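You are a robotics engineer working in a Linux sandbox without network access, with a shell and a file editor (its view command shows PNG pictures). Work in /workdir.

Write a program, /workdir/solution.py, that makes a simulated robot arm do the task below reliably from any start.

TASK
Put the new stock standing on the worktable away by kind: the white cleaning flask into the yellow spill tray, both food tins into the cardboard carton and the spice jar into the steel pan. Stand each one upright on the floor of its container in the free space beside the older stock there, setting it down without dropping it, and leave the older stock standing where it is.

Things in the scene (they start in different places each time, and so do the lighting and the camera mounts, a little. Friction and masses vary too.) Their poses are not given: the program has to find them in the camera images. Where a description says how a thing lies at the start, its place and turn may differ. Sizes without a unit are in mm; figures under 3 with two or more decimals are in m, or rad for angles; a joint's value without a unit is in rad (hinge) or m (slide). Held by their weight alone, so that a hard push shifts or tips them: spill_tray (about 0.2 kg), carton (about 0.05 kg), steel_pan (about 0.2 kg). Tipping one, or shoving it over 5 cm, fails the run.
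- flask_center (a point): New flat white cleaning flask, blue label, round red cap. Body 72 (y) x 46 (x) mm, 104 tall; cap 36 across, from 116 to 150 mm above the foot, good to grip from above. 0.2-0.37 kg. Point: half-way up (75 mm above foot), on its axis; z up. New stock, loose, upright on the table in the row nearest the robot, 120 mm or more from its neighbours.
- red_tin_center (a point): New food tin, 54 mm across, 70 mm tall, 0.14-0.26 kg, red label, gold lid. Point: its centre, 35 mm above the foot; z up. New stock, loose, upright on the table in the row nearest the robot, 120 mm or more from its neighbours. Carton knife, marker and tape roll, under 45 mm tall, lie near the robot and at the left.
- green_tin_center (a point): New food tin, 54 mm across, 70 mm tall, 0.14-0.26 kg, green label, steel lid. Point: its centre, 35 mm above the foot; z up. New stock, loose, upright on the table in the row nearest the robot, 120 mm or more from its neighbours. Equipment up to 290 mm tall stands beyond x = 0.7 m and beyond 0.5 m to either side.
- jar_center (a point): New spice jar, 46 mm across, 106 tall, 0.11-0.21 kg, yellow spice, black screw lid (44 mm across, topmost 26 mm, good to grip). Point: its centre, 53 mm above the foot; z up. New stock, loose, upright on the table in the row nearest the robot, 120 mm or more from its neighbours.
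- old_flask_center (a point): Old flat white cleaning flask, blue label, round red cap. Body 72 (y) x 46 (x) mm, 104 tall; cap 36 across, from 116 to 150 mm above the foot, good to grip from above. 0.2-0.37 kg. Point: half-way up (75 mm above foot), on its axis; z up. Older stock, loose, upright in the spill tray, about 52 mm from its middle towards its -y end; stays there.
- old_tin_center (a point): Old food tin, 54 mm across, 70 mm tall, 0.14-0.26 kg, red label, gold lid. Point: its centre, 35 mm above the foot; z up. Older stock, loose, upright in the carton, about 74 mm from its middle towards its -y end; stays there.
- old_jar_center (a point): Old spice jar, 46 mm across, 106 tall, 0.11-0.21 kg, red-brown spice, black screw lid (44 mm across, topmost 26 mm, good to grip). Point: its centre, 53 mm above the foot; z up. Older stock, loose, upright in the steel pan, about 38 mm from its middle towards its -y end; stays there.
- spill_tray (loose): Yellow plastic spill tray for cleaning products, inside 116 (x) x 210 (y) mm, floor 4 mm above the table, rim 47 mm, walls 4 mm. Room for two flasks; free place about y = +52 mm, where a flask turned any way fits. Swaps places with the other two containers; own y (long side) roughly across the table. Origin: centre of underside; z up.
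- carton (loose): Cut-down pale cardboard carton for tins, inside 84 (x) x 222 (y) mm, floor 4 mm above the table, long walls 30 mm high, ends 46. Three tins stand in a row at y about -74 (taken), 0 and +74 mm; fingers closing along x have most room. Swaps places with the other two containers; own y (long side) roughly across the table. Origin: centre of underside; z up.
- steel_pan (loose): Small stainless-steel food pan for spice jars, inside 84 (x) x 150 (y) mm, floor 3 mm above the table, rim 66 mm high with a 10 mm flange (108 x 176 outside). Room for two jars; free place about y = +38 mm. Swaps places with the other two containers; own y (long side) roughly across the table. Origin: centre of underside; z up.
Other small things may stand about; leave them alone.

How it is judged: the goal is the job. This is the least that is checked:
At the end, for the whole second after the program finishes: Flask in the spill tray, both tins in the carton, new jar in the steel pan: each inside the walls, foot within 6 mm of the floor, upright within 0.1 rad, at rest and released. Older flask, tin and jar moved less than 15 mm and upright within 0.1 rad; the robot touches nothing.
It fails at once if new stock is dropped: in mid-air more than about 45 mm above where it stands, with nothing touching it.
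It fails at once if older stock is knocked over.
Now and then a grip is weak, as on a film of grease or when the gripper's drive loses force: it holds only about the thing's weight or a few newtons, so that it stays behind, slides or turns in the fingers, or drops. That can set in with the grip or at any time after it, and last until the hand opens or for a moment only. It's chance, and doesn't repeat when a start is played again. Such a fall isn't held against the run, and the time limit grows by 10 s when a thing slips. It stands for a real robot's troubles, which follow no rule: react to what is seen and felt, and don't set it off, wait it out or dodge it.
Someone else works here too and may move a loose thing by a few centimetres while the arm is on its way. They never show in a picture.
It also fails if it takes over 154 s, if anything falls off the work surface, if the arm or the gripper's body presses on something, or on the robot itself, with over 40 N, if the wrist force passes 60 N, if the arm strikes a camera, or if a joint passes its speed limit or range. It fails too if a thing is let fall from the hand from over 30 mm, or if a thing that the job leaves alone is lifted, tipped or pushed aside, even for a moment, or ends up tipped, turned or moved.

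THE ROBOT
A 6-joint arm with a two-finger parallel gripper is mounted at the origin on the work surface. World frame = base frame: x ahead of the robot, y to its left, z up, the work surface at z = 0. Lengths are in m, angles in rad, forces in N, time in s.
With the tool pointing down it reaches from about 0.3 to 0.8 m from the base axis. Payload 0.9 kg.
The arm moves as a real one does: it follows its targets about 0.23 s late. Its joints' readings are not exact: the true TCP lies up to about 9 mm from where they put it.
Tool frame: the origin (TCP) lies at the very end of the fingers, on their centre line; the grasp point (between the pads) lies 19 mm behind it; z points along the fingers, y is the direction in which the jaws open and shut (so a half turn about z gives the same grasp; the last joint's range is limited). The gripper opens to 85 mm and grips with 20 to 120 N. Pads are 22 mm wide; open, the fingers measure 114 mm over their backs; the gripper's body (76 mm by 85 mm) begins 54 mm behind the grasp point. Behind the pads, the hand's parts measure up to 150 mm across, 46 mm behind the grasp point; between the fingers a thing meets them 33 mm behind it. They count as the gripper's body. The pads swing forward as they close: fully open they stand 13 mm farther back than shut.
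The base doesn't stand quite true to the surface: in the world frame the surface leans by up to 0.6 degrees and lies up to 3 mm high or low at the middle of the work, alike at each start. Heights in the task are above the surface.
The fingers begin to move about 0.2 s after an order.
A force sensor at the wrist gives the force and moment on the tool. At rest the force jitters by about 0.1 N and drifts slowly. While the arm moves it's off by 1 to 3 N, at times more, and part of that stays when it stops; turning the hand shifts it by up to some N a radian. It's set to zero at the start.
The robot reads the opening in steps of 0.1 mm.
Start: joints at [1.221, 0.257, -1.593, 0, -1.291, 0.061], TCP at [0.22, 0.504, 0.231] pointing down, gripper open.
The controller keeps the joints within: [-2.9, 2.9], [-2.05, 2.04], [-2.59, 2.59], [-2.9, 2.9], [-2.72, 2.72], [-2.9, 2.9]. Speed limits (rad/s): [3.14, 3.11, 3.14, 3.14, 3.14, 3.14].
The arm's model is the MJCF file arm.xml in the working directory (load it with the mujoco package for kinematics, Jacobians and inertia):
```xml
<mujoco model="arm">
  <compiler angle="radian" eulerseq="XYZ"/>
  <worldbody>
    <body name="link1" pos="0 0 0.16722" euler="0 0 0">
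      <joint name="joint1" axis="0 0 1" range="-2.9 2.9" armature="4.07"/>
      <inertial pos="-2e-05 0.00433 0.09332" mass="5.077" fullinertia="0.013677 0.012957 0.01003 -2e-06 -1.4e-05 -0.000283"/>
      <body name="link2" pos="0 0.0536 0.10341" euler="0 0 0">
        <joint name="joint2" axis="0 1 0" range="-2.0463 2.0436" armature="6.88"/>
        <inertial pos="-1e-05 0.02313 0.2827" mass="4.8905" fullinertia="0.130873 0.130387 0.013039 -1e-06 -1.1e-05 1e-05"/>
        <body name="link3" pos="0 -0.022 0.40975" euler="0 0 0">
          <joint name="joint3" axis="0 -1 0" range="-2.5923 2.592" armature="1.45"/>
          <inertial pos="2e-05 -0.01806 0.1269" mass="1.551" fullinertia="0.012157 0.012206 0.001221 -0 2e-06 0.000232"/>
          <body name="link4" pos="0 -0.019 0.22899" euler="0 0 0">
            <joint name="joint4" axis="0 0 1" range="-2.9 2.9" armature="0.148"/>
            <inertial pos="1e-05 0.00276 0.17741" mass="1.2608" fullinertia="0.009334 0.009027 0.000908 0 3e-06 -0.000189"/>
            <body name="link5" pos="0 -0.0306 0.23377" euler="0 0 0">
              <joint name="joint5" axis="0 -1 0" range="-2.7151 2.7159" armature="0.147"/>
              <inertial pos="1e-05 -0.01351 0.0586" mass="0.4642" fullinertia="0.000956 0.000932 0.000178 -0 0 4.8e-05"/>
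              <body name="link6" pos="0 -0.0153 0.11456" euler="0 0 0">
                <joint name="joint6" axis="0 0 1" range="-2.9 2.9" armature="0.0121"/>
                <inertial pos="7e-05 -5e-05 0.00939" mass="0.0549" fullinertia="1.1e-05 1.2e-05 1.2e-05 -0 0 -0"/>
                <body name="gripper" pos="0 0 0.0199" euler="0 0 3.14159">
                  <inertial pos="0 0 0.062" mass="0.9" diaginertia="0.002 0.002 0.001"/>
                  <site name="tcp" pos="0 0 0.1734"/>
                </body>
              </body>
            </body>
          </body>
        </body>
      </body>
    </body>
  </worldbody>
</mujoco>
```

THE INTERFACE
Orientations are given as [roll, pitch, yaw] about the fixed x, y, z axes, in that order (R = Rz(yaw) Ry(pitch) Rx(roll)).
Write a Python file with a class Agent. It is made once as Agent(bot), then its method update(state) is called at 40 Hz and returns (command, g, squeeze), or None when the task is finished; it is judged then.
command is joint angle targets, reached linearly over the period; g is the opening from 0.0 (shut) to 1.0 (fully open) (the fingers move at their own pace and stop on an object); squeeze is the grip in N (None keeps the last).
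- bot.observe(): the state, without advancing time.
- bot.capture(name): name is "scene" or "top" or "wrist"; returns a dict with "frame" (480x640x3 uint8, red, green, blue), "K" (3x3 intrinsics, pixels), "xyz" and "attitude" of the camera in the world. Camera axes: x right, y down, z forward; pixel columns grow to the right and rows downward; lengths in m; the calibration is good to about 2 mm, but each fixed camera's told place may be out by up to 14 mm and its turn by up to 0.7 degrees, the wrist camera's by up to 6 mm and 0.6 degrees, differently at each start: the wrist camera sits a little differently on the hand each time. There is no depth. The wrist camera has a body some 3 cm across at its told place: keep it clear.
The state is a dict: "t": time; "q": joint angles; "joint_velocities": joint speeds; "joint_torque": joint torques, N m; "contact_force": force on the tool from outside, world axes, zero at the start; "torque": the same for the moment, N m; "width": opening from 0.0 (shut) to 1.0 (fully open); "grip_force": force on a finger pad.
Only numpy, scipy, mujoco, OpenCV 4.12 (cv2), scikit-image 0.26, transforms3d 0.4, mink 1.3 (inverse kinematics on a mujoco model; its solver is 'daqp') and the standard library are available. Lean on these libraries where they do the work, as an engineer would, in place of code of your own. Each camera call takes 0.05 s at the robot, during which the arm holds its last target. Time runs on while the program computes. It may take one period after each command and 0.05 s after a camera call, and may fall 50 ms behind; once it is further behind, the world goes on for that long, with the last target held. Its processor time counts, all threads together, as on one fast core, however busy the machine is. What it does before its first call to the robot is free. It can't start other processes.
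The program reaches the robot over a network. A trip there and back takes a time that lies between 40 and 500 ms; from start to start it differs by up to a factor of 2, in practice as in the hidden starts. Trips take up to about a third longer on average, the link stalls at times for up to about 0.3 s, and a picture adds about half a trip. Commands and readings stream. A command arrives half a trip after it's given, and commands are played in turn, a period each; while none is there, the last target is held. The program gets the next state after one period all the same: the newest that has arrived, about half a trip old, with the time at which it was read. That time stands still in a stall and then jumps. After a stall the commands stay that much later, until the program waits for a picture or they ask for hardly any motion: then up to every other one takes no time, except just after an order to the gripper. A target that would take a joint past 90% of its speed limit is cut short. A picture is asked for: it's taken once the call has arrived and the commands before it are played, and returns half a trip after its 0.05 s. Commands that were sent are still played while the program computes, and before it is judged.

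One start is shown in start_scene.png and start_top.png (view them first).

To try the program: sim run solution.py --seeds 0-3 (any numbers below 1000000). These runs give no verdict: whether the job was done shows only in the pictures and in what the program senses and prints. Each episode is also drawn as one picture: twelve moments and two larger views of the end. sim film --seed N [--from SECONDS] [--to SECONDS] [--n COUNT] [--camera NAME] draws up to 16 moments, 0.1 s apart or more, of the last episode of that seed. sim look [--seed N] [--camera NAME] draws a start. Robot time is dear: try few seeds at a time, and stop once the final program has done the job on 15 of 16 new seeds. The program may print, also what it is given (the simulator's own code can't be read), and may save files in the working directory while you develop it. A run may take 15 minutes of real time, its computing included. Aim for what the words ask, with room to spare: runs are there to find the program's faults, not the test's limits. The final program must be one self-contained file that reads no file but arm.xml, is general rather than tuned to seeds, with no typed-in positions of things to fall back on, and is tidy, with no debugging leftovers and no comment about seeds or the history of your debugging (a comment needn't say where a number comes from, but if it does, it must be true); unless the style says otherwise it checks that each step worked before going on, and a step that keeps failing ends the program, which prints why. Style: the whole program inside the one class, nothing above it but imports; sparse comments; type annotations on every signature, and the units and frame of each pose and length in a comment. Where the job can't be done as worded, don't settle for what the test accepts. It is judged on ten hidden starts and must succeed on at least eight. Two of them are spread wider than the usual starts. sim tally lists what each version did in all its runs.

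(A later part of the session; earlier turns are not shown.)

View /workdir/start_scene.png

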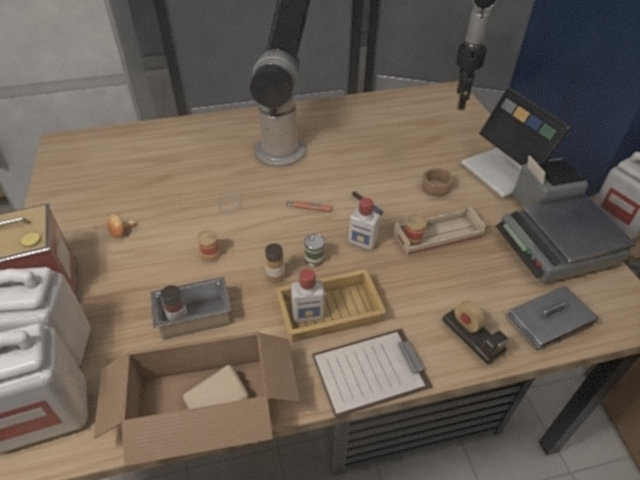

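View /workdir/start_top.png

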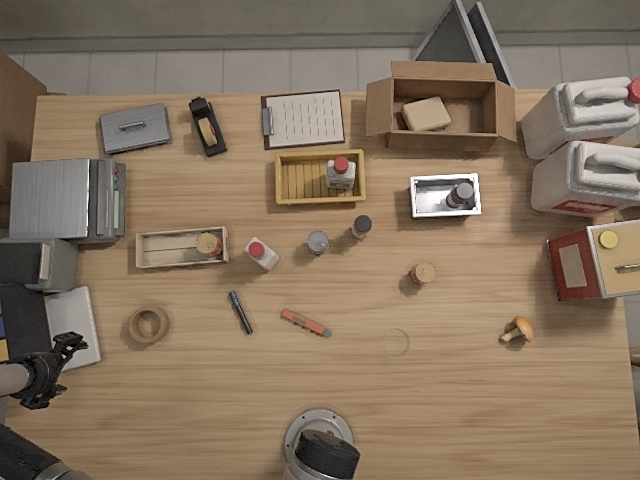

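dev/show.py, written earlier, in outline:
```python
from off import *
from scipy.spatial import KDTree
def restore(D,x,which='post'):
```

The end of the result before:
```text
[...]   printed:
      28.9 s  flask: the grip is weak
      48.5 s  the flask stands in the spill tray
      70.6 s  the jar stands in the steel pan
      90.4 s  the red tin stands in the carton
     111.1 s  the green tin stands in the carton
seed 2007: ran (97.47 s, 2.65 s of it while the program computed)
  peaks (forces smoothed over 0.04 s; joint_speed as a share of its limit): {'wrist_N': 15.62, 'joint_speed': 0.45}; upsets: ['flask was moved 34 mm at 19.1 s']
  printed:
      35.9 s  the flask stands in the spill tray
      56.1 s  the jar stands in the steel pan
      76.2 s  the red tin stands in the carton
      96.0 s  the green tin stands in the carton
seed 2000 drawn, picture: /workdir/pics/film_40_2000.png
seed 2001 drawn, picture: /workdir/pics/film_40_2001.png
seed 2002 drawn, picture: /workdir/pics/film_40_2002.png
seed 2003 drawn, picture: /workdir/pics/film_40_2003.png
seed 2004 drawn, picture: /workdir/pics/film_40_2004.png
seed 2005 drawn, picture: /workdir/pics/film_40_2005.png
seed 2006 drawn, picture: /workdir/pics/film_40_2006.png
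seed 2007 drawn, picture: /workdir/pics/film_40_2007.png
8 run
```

```bash
cd /workdir; cat > dev/ends.py <<'E'
import cv2,numpy as np,glob,sys
ims=[]
for k in sys.argv[1:]:
    f=cv2.imread(sorted(glob.glob(f'pics/film_*_{k}.png'))[-1])[675:]
    top=cv2.resize(f[50:350,660:1140],(640,400),interpolation=cv2.INTER_CUBIC); w=cv2.resize(f[:400,140:460],(320,400))
    im=np.hstack([top,w]); cv2.putText(im,k,(5,390),0,.9,(255,255,255),2); ims.append(im)
cv2.imwrite('dev/z.png',np.vstack([np.hstack(ims[i:i+2]) for i in range(0,len(ims),2)]))
E
python dev/ends.py $(seq 2000 2007); sim film --seed 2003 --from 55 --to 66 --n 12 --camera wrist
```

View /workdir/dev/z.png

View /workdir/pics/part_2_2003.png

```text
picture: /workdir/pics/part_2_2003.png
```

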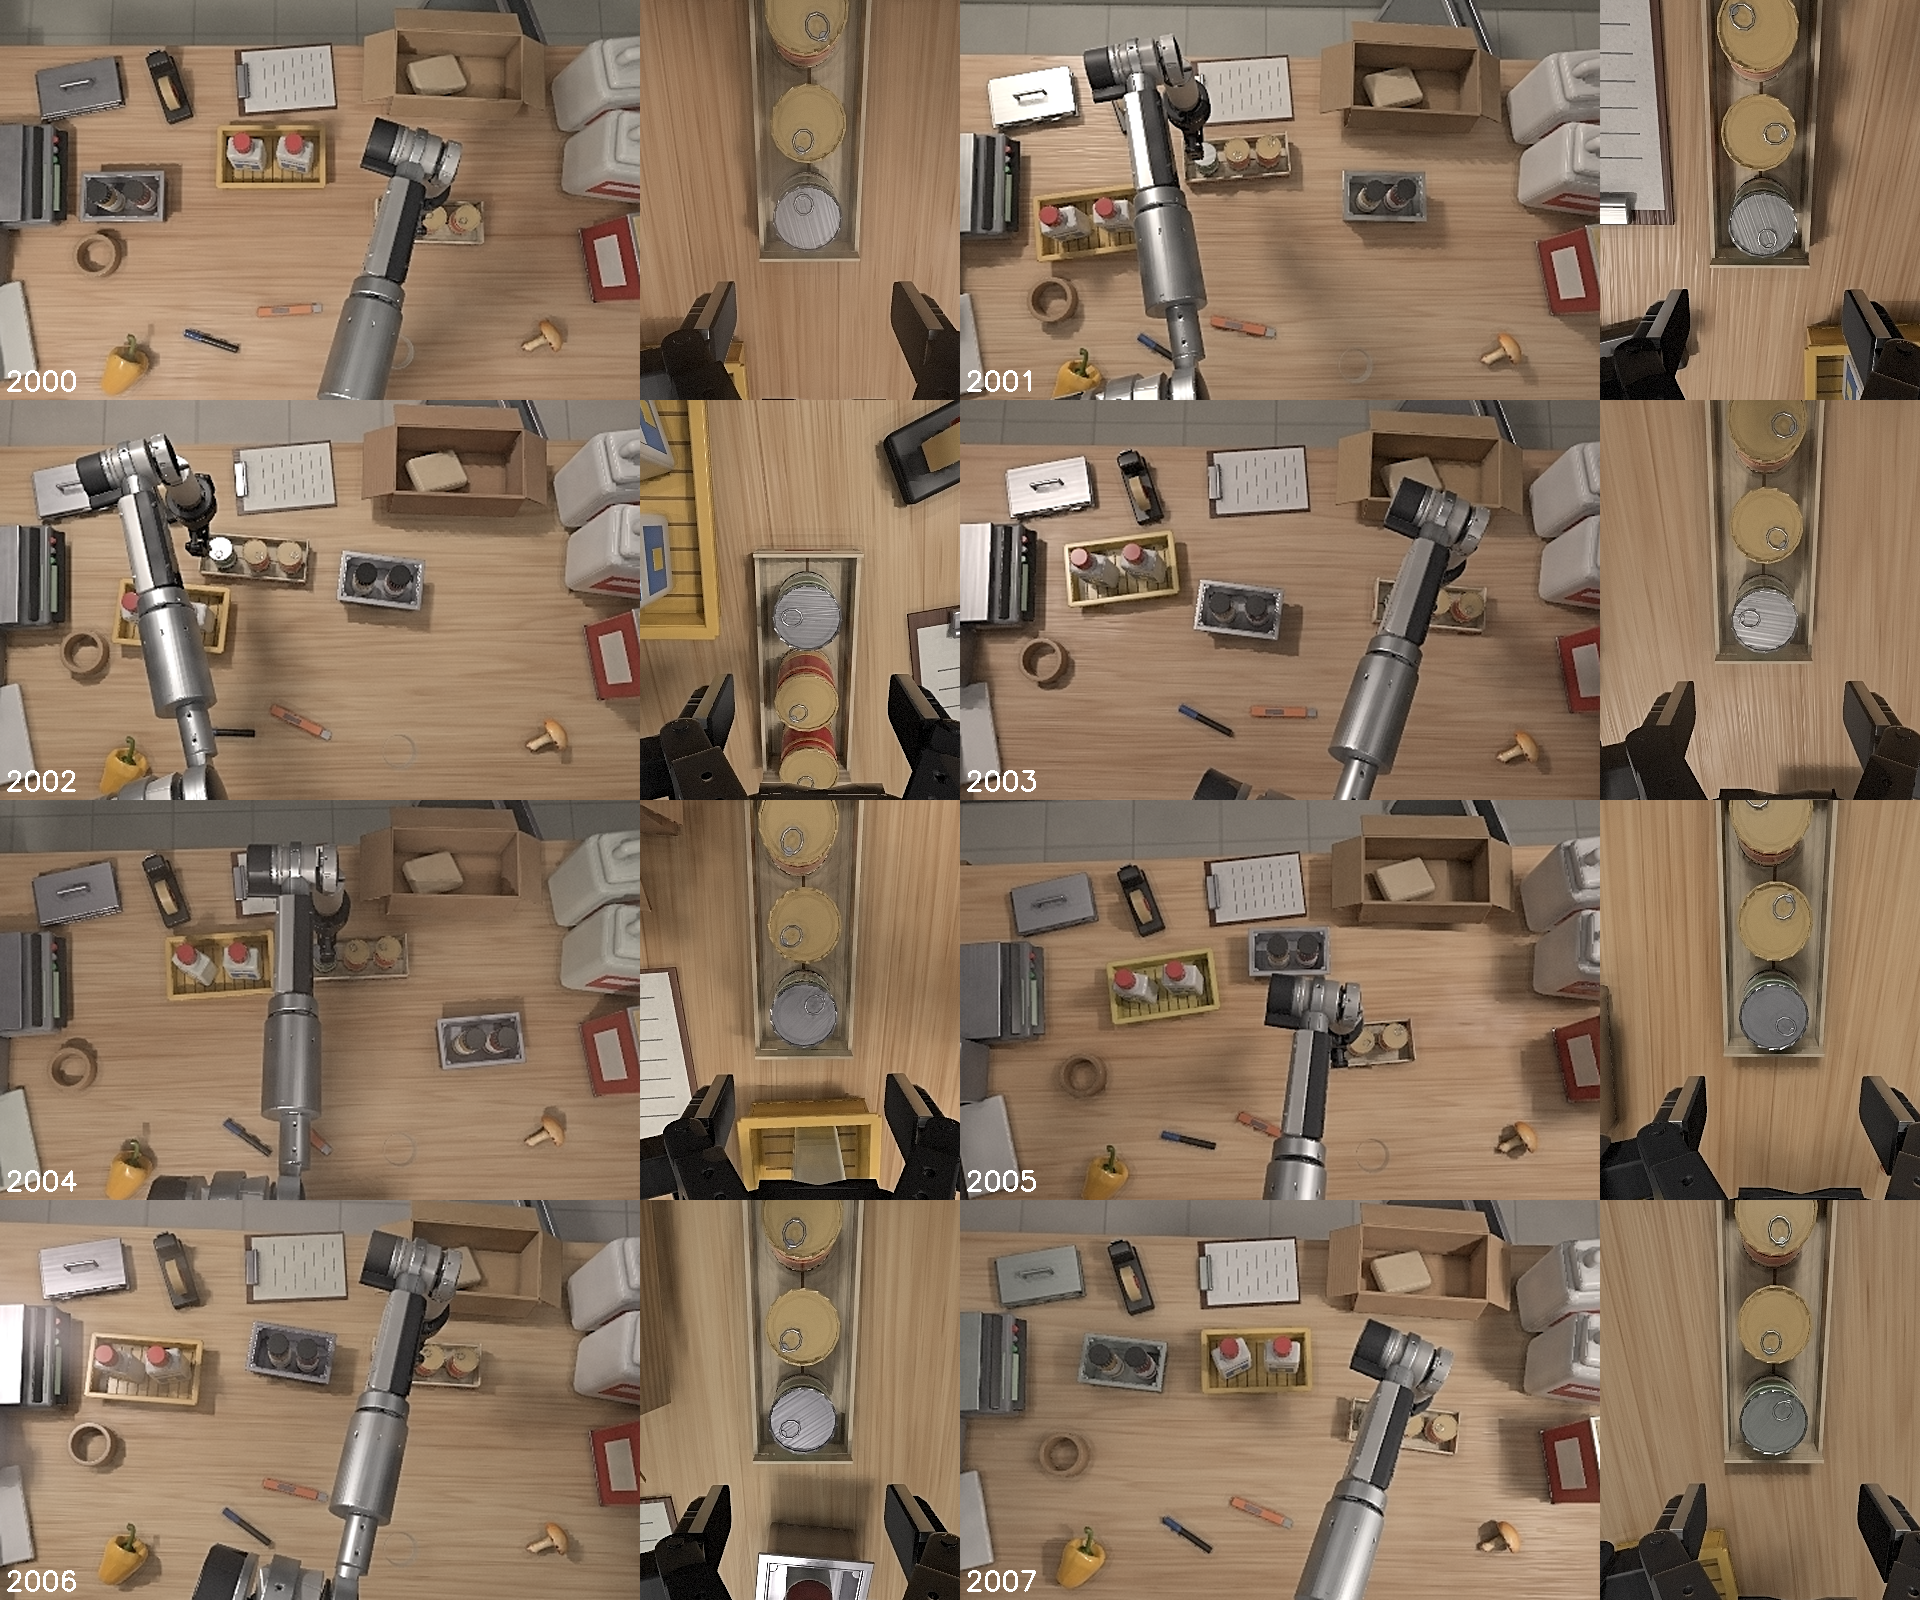

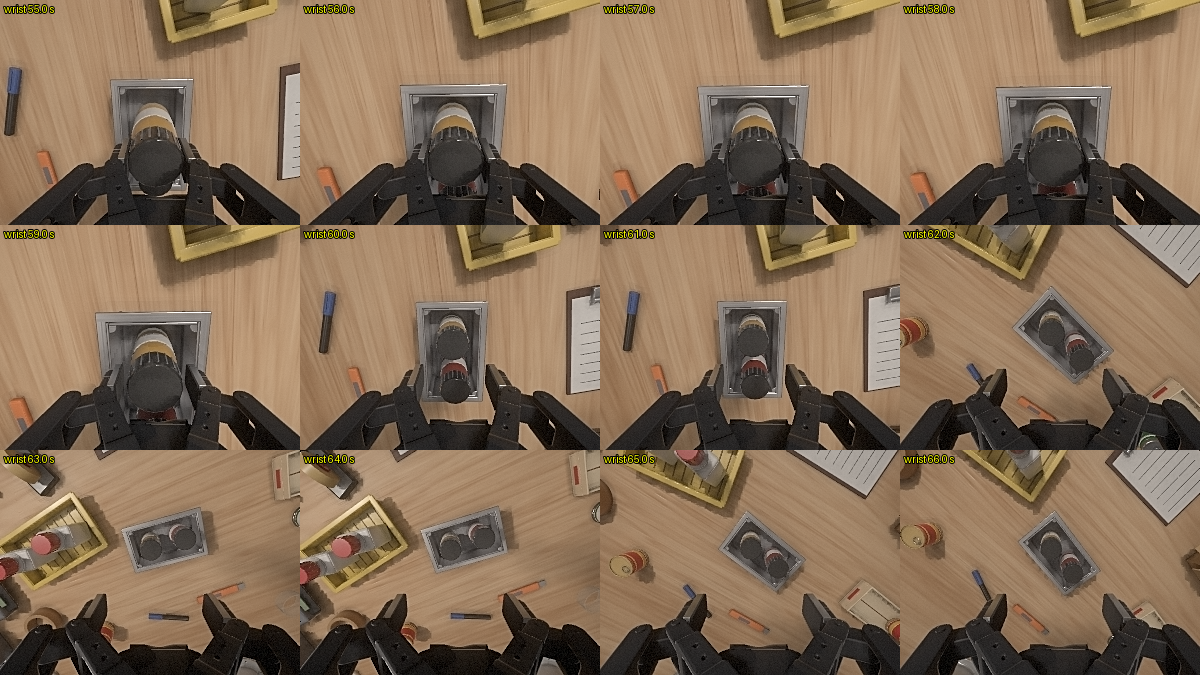

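```bash
cd /workdir; cat > dev/jar.py <<'E'
from show import *
np.set_printoptions(precision=2)
new=[];old=[];empty=[];two=[]
for k in sys.argv[1:]:
  D=loadrun(k); S=D['shots']
  for i,x in enumerate(S[8:]):
    a=restore(D,x); b=a.boxes['steel pan']
    if np.linalg.norm(a.pose[:2]-b.xy)>.16: continue
    v=a._view(x['shot']); K=a.KINDS['jar']; ring=a._ring(K.lid,K.height)
    for it in a.items:
      if it.kind is K and it is not a.held and a._gap(b,it.xy)<0 and a._support([v],ring,a._standing(it.xy))[1]>.9:
        (old if 'old' in it.name else new).append(a._fit_lid([v],K,it.xy,.0045)[1])
  a=restore(D,S[7]); j=[i for i in a.waiting if i.name=='jar'][0]; sl=a._slot(j); V=[a._view(x['shot']) for x in S[1:8]]
  V=[v for v in V if a._support([v],ring,a._standing(sl))[1]>.9]
  empty+=[a._fit_lid([v],K,sl,.0045)[1] for v in V]
  two+=[a._fit_lid([v,w],K,a.items[1].xy,.0045)[1] for v,w in zip(V,V[1:]) if a._support([v,w],ring,a._standing(a.items[1].xy))[1]>1.8]
for n,r in (('new',new),('old',old),('two views',two),('empty slot',empty)): print(n,len(r),np.sort(r)[:6],np.median(r).round(2),np.sort(r)[-6:])
E
python dev/jar.py 0 1 2 3 4 5 6 7 8 9 10 11 12 13 103 109 112 117 119 121 124 126
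```

```text
new 26 [0.28 0.31 0.33 0.33 0.33 0.35] 0.42 [0.46 0.47 0.49 0.49 0.52 0.52]
old 65 [0.16 0.18 0.2  0.2  0.22 0.24] 0.44 [0.54 0.56 0.56 0.57 0.57 0.59]
two views 41 [0.35 0.37 0.37 0.37 0.37 0.38] 0.46 [0.5  0.5  0.5  0.51 0.52 0.58]
empty slot 72 [-0.    0.01  0.02  0.02  0.02  0.02] 0.09 [0.2  0.2  0.2  0.2  0.22 0.24]
```

```bash
cd /workdir; sim run solution.py --seeds 2008-2015 | grep -v drawn; python dev/ends.py $(seq 2008 2015)
```

View /workdir/dev/z.png

```text
seed 2008: ran (101.51 s, 2.79 s of it while the program computed)
  peaks (forces smoothed over 0.04 s; joint_speed as a share of its limit): {'wrist_N': 13.62, 'joint_speed': 0.43}
  printed:
      35.4 s  the flask stands in the spill tray
      56.6 s  the jar stands in the steel pan
      79.0 s  the red tin stands in the carton
     100.0 s  the green tin stands in the carton
seed 2009: ran (109.48 s, 2.82 s of it while the program computed)
  peaks (forces smoothed over 0.04 s; joint_speed as a share of its limit): {'wrist_N': 14.08, 'joint_speed': 0.47}; upsets: ['flask was moved 31 mm at 21.5 s']
  printed:
      43.5 s  the flask stands in the spill tray
      50.5 s  jar: the grip is weak
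      69.2 s  the jar stands in the steel pan
      88.5 s  the red tin stands in the carton
     107.9 s  the green tin stands in the carton
seed 2010: ran (101.33 s, 2.75 s of it while the program computed)
  peaks (forces smoothed over 0.04 s; joint_speed as a share of its limit): {'wrist_N': 20.53, 'joint_speed': 0.44}
  printed:
      41.0 s  the flask stands in the spill tray
      59.7 s  the jar stands in the steel pan
      77.6 s  the red tin stands in the carton
      99.8 s  the green tin stands in the carton
seed 2011: ran (114.0 s, 2.83 s of it while the program computed)
  peaks (forces smoothed over 0.04 s; joint_speed as a share of its limit): {'wrist_N': 18.47, 'joint_speed': 0.44}; upsets: ['flask was moved 30 mm at 21.8 s']
  printed:
      40.5 s  the flask stands in the spill tray
      62.5 s  the jar stands in the steel pan
      83.8 s  the red tin stands in the carton
      95.6 s  green tin: the grip weakened
     112.5 s  the green tin stands in the carton
seed 2012: ran (93.82 s, 2.58 s of it while the program computed)
  peaks (forces smoothed over 0.04 s; joint_speed as a share of its limit): {'wrist_N': 14.84, 'joint_speed': 0.44}
  printed:
      34.3 s  the flask stands in the spill tray
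      52.9 s  the jar stands in the steel pan
      71.0 s  the red tin stands in the carton
      92.4 s  the green tin stands in the carton
seed 2013: ran (107.25 s, 2.65 s of it while the program computed)
  peaks (forces smoothed over 0.04 s; joint_speed as a share of its limit): {'wrist_N': 17.78, 'joint_speed': 0.55}; upsets: ['flask was moved 24 mm at 21.2 s']
  printed:
      40.8 s  the flask stands in the spill tray
      61.4 s  the jar stands in the steel pan
      83.2 s  the red tin stands in the carton
     105.6 s  the green tin stands in the carton
seed 2014: ran (102.34 s, 2.64 s of it while the program computed)
  peaks (forces smoothed over 0.04 s; joint_speed as a share of its limit): {'wrist_N': 15.92, 'joint_speed': 0.45}; upsets: ['flask was moved 28 mm at 19.6 s']
  printed:
      37.9 s  the flask stands in the spill tray
      58.9 s  the jar stands in the steel pan
      79.3 s  the red tin stands in the carton
     100.8 s  the green tin stands in the carton
seed 2015: ran (96.96 s, 2.81 s of it while the program computed)
  peaks (forces smoothed over 0.04 s; joint_speed as a share of its limit): {'wrist_N': 13.45, 'joint_speed': 0.44}; upsets: ['flask was moved 31 mm at 19.1 s']
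  printed:
      35.9 s  the flask stands in the spill tray
      57.3 s  the jar stands in the steel pan
      75.4 s  the red tin stands in the carton
      95.5 s  the green tin stands in the carton
8 run
```

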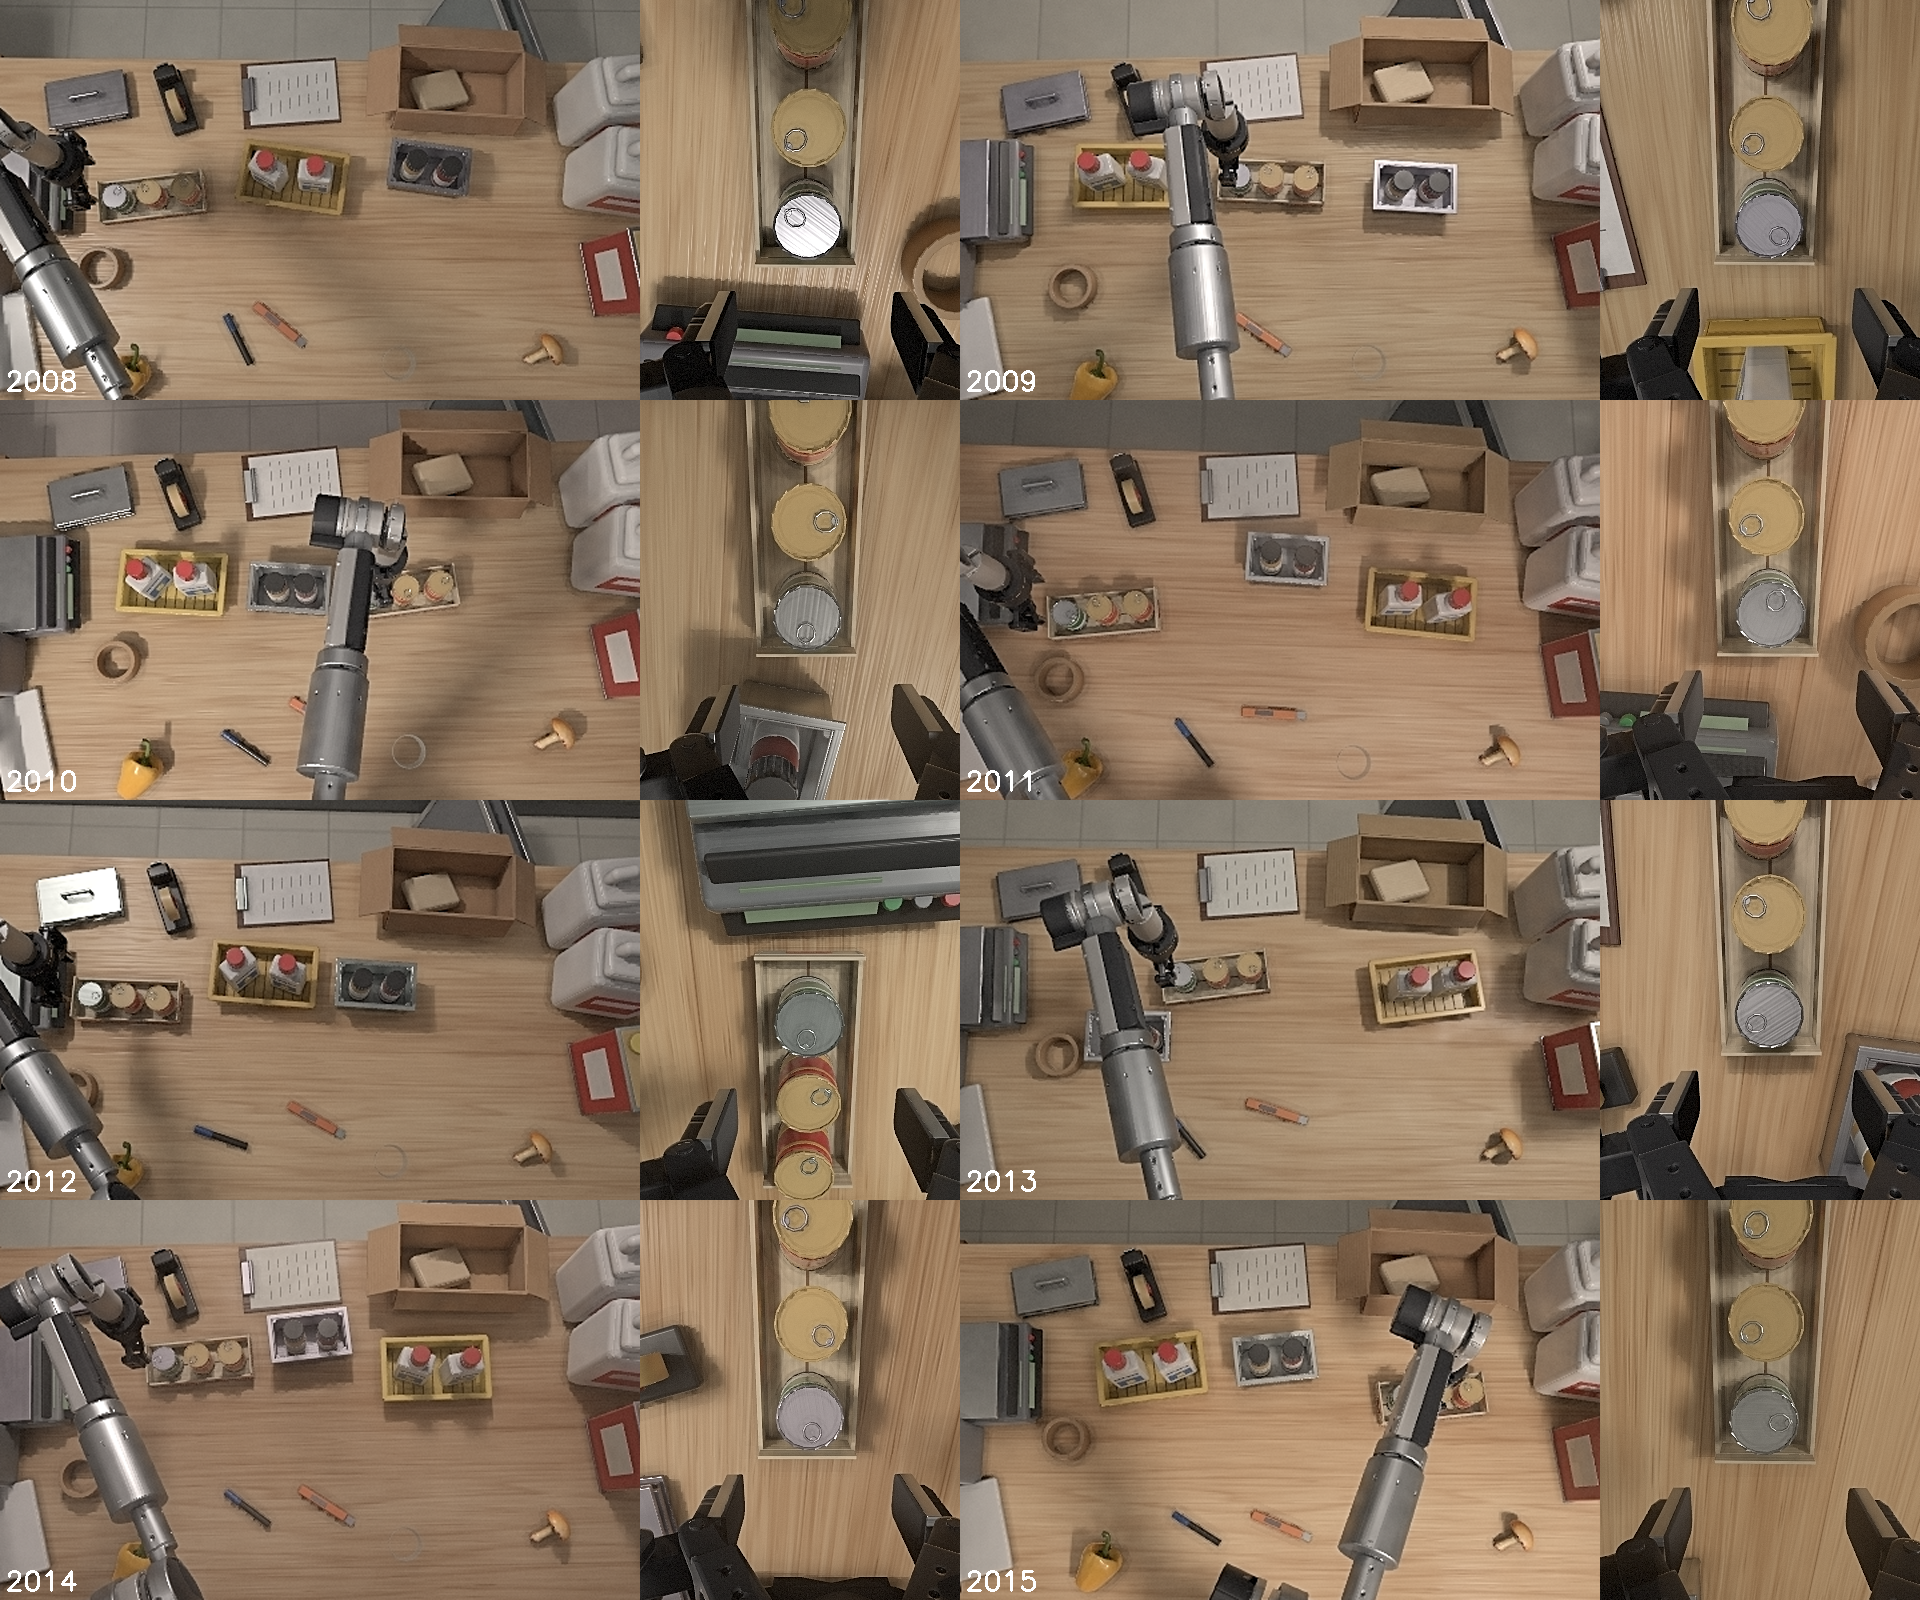

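```bash
cd /workdir; python - <<'E'
import cv2,numpy as np,glob,subprocess
ims=[]
for k in range(2000,2016):
    p=subprocess.run(f'sim look --seed {k} --camera top',shell=True,capture_output=True,text=True).stdout.split()[-1]
    a=cv2.imread(p); b=cv2.imread(glob.glob(f'pics/film_*_{k}.png')[0])[675:,600:]; a=cv2.resize(a,b.shape[1::-1],interpolation=cv2.INTER_AREA)
    ga,gb=(cv2.cvtColor(x,cv2.COLOR_BGR2GRAY) for x in (a,b)); im=np.dstack([gb,gb,ga])[70:370,70:550].copy(); cv2.putText(im,str(k),(5,290),0,.7,(255,255,255),2); ims.append(im)
cv2.imwrite('dev/z.png',np.vstack([np.hstack(ims[i:i+4]) for i in range(0,16,4)]))
E
sim film --seed 2013 --from 61 --to 105 --n 4 --camera top; sim tally; wc -l solution.py
```

View /workdir/dev/z.png

View /workdir/pics/part_3_2013.png

```text
picture: /workdir/pics/part_3_2013.png
version 1, dev/probe.py: 1 runs, on seeds 0; peak wrist force 0 N, highest fall 0 mm, largest shift of a thing to be left alone 0 mm
version 2, dev/survey.py: 6 runs, on seeds 0-5; peak wrist force 1 N, highest fall 0 mm, largest shift of a thing to be left alone 0 mm
version 3, dev/logged.py: 1 runs, on seeds 0; peak wrist force 16 N, highest fall 0 mm, largest shift of a thing to be left alone 0 mm
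version 4, dev/logged.py: 6 runs, on seeds 1-6; peak wrist force 20 N, highest fall 0 mm, largest shift of a thing to be left alone 0 mm
version 5, dev/logged.py: 8 runs, on seeds 1,7-13; peak wrist force 19 N, highest fall 0 mm, largest shift of a thing to be left alone 0 mm
version 6, dev/logged.py: 8 runs, on seeds 103,109,112,117,119,121,124,126; peak wrist force 28 N, highest fall 0 mm, largest shift of a thing to be left alone 0 mm
version 7, dev/fault.py: 2 runs, on seeds 7,9; peak wrist force 16 N, highest fall 43 mm, largest shift of a thing to be left alone 6 mm
version 8, solution.py as it stands: 16 runs, on seeds 2000-2015; peak wrist force 20 N, highest fall 0 mm, largest shift of a thing to be left alone 0 mm
1034 solution.py
```

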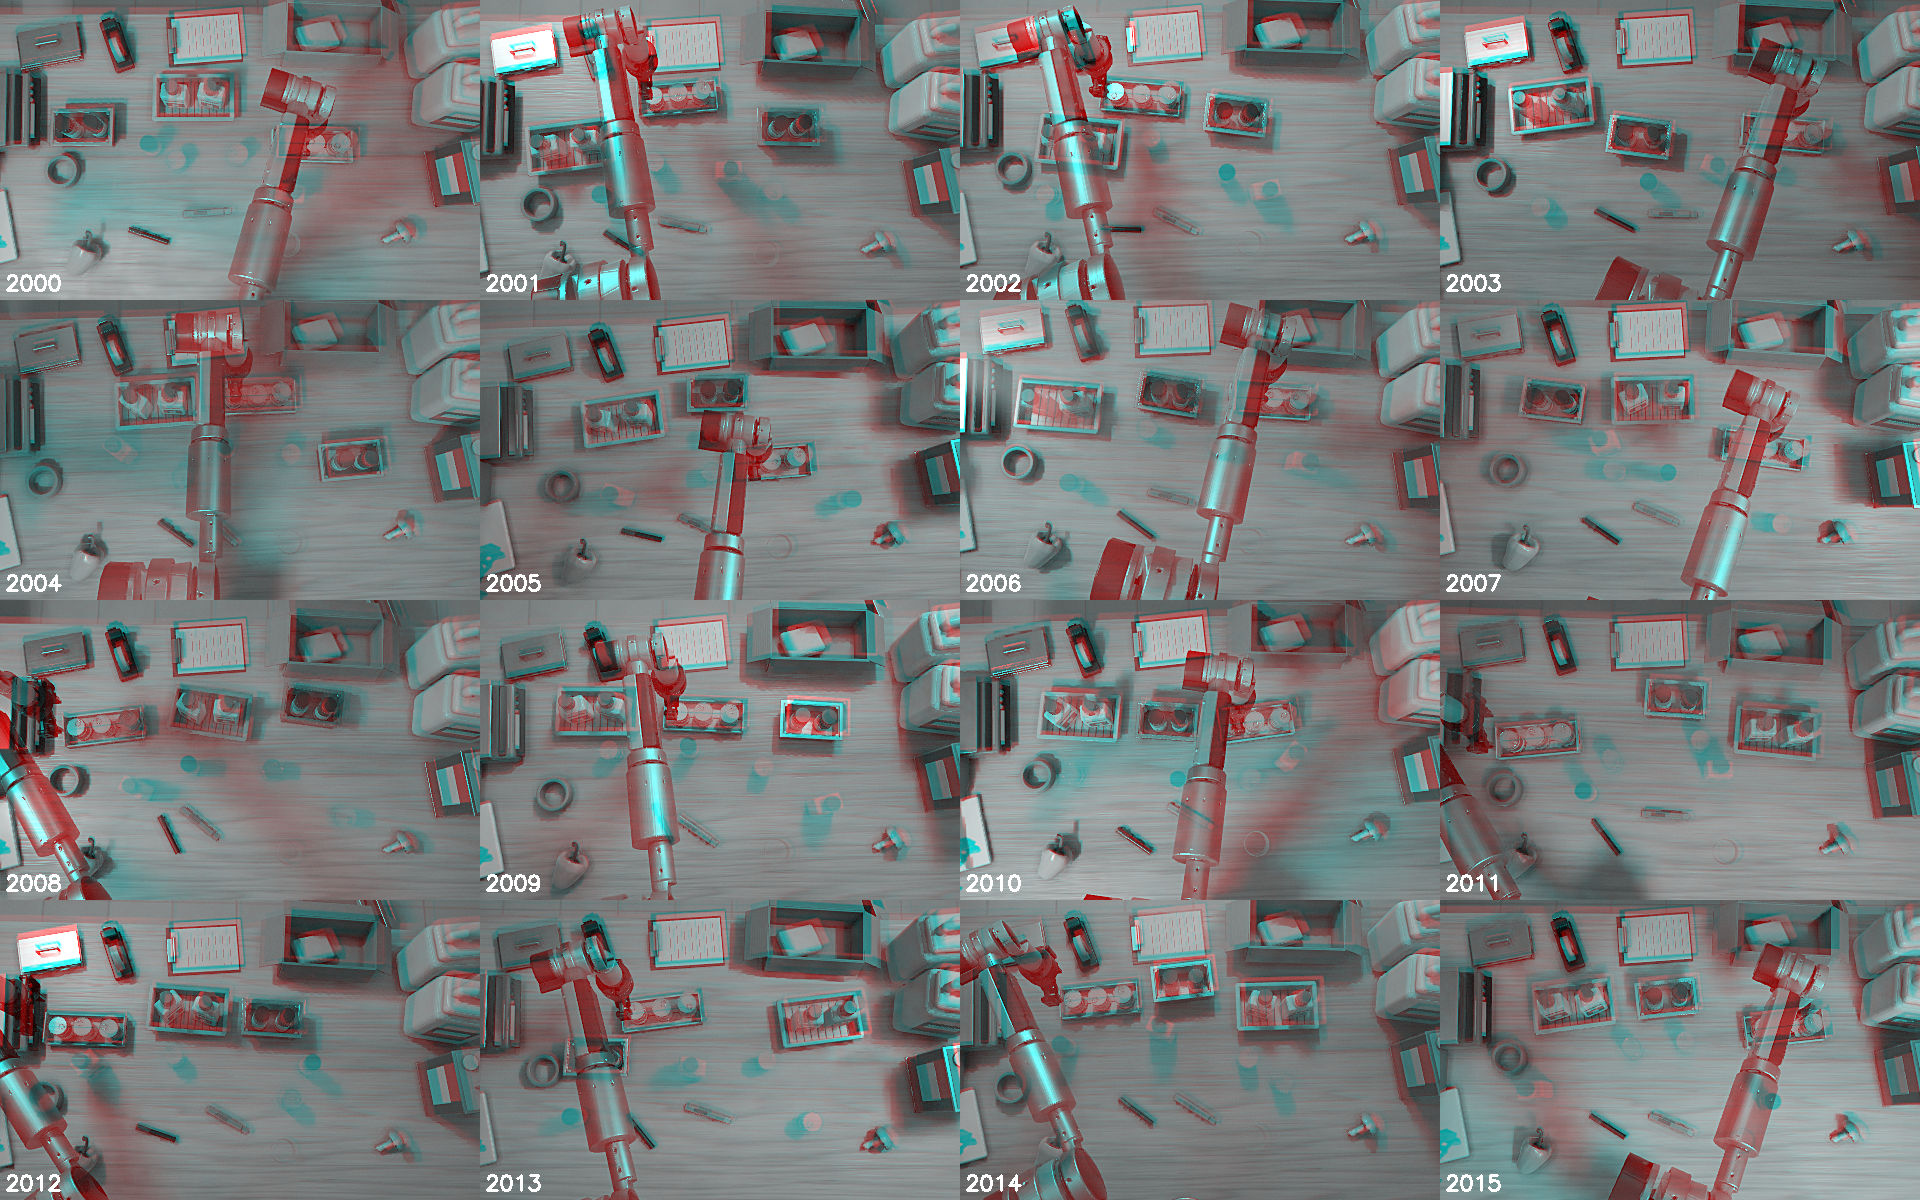

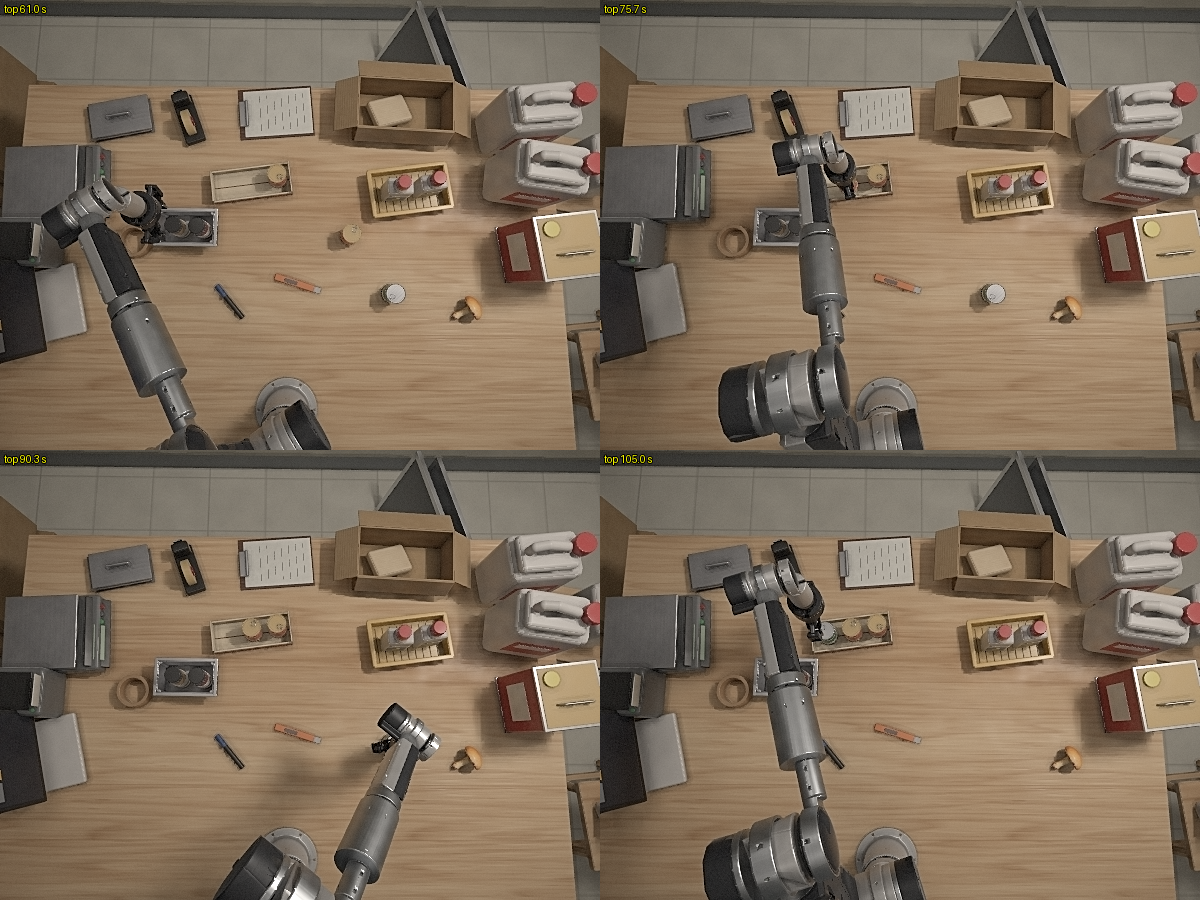

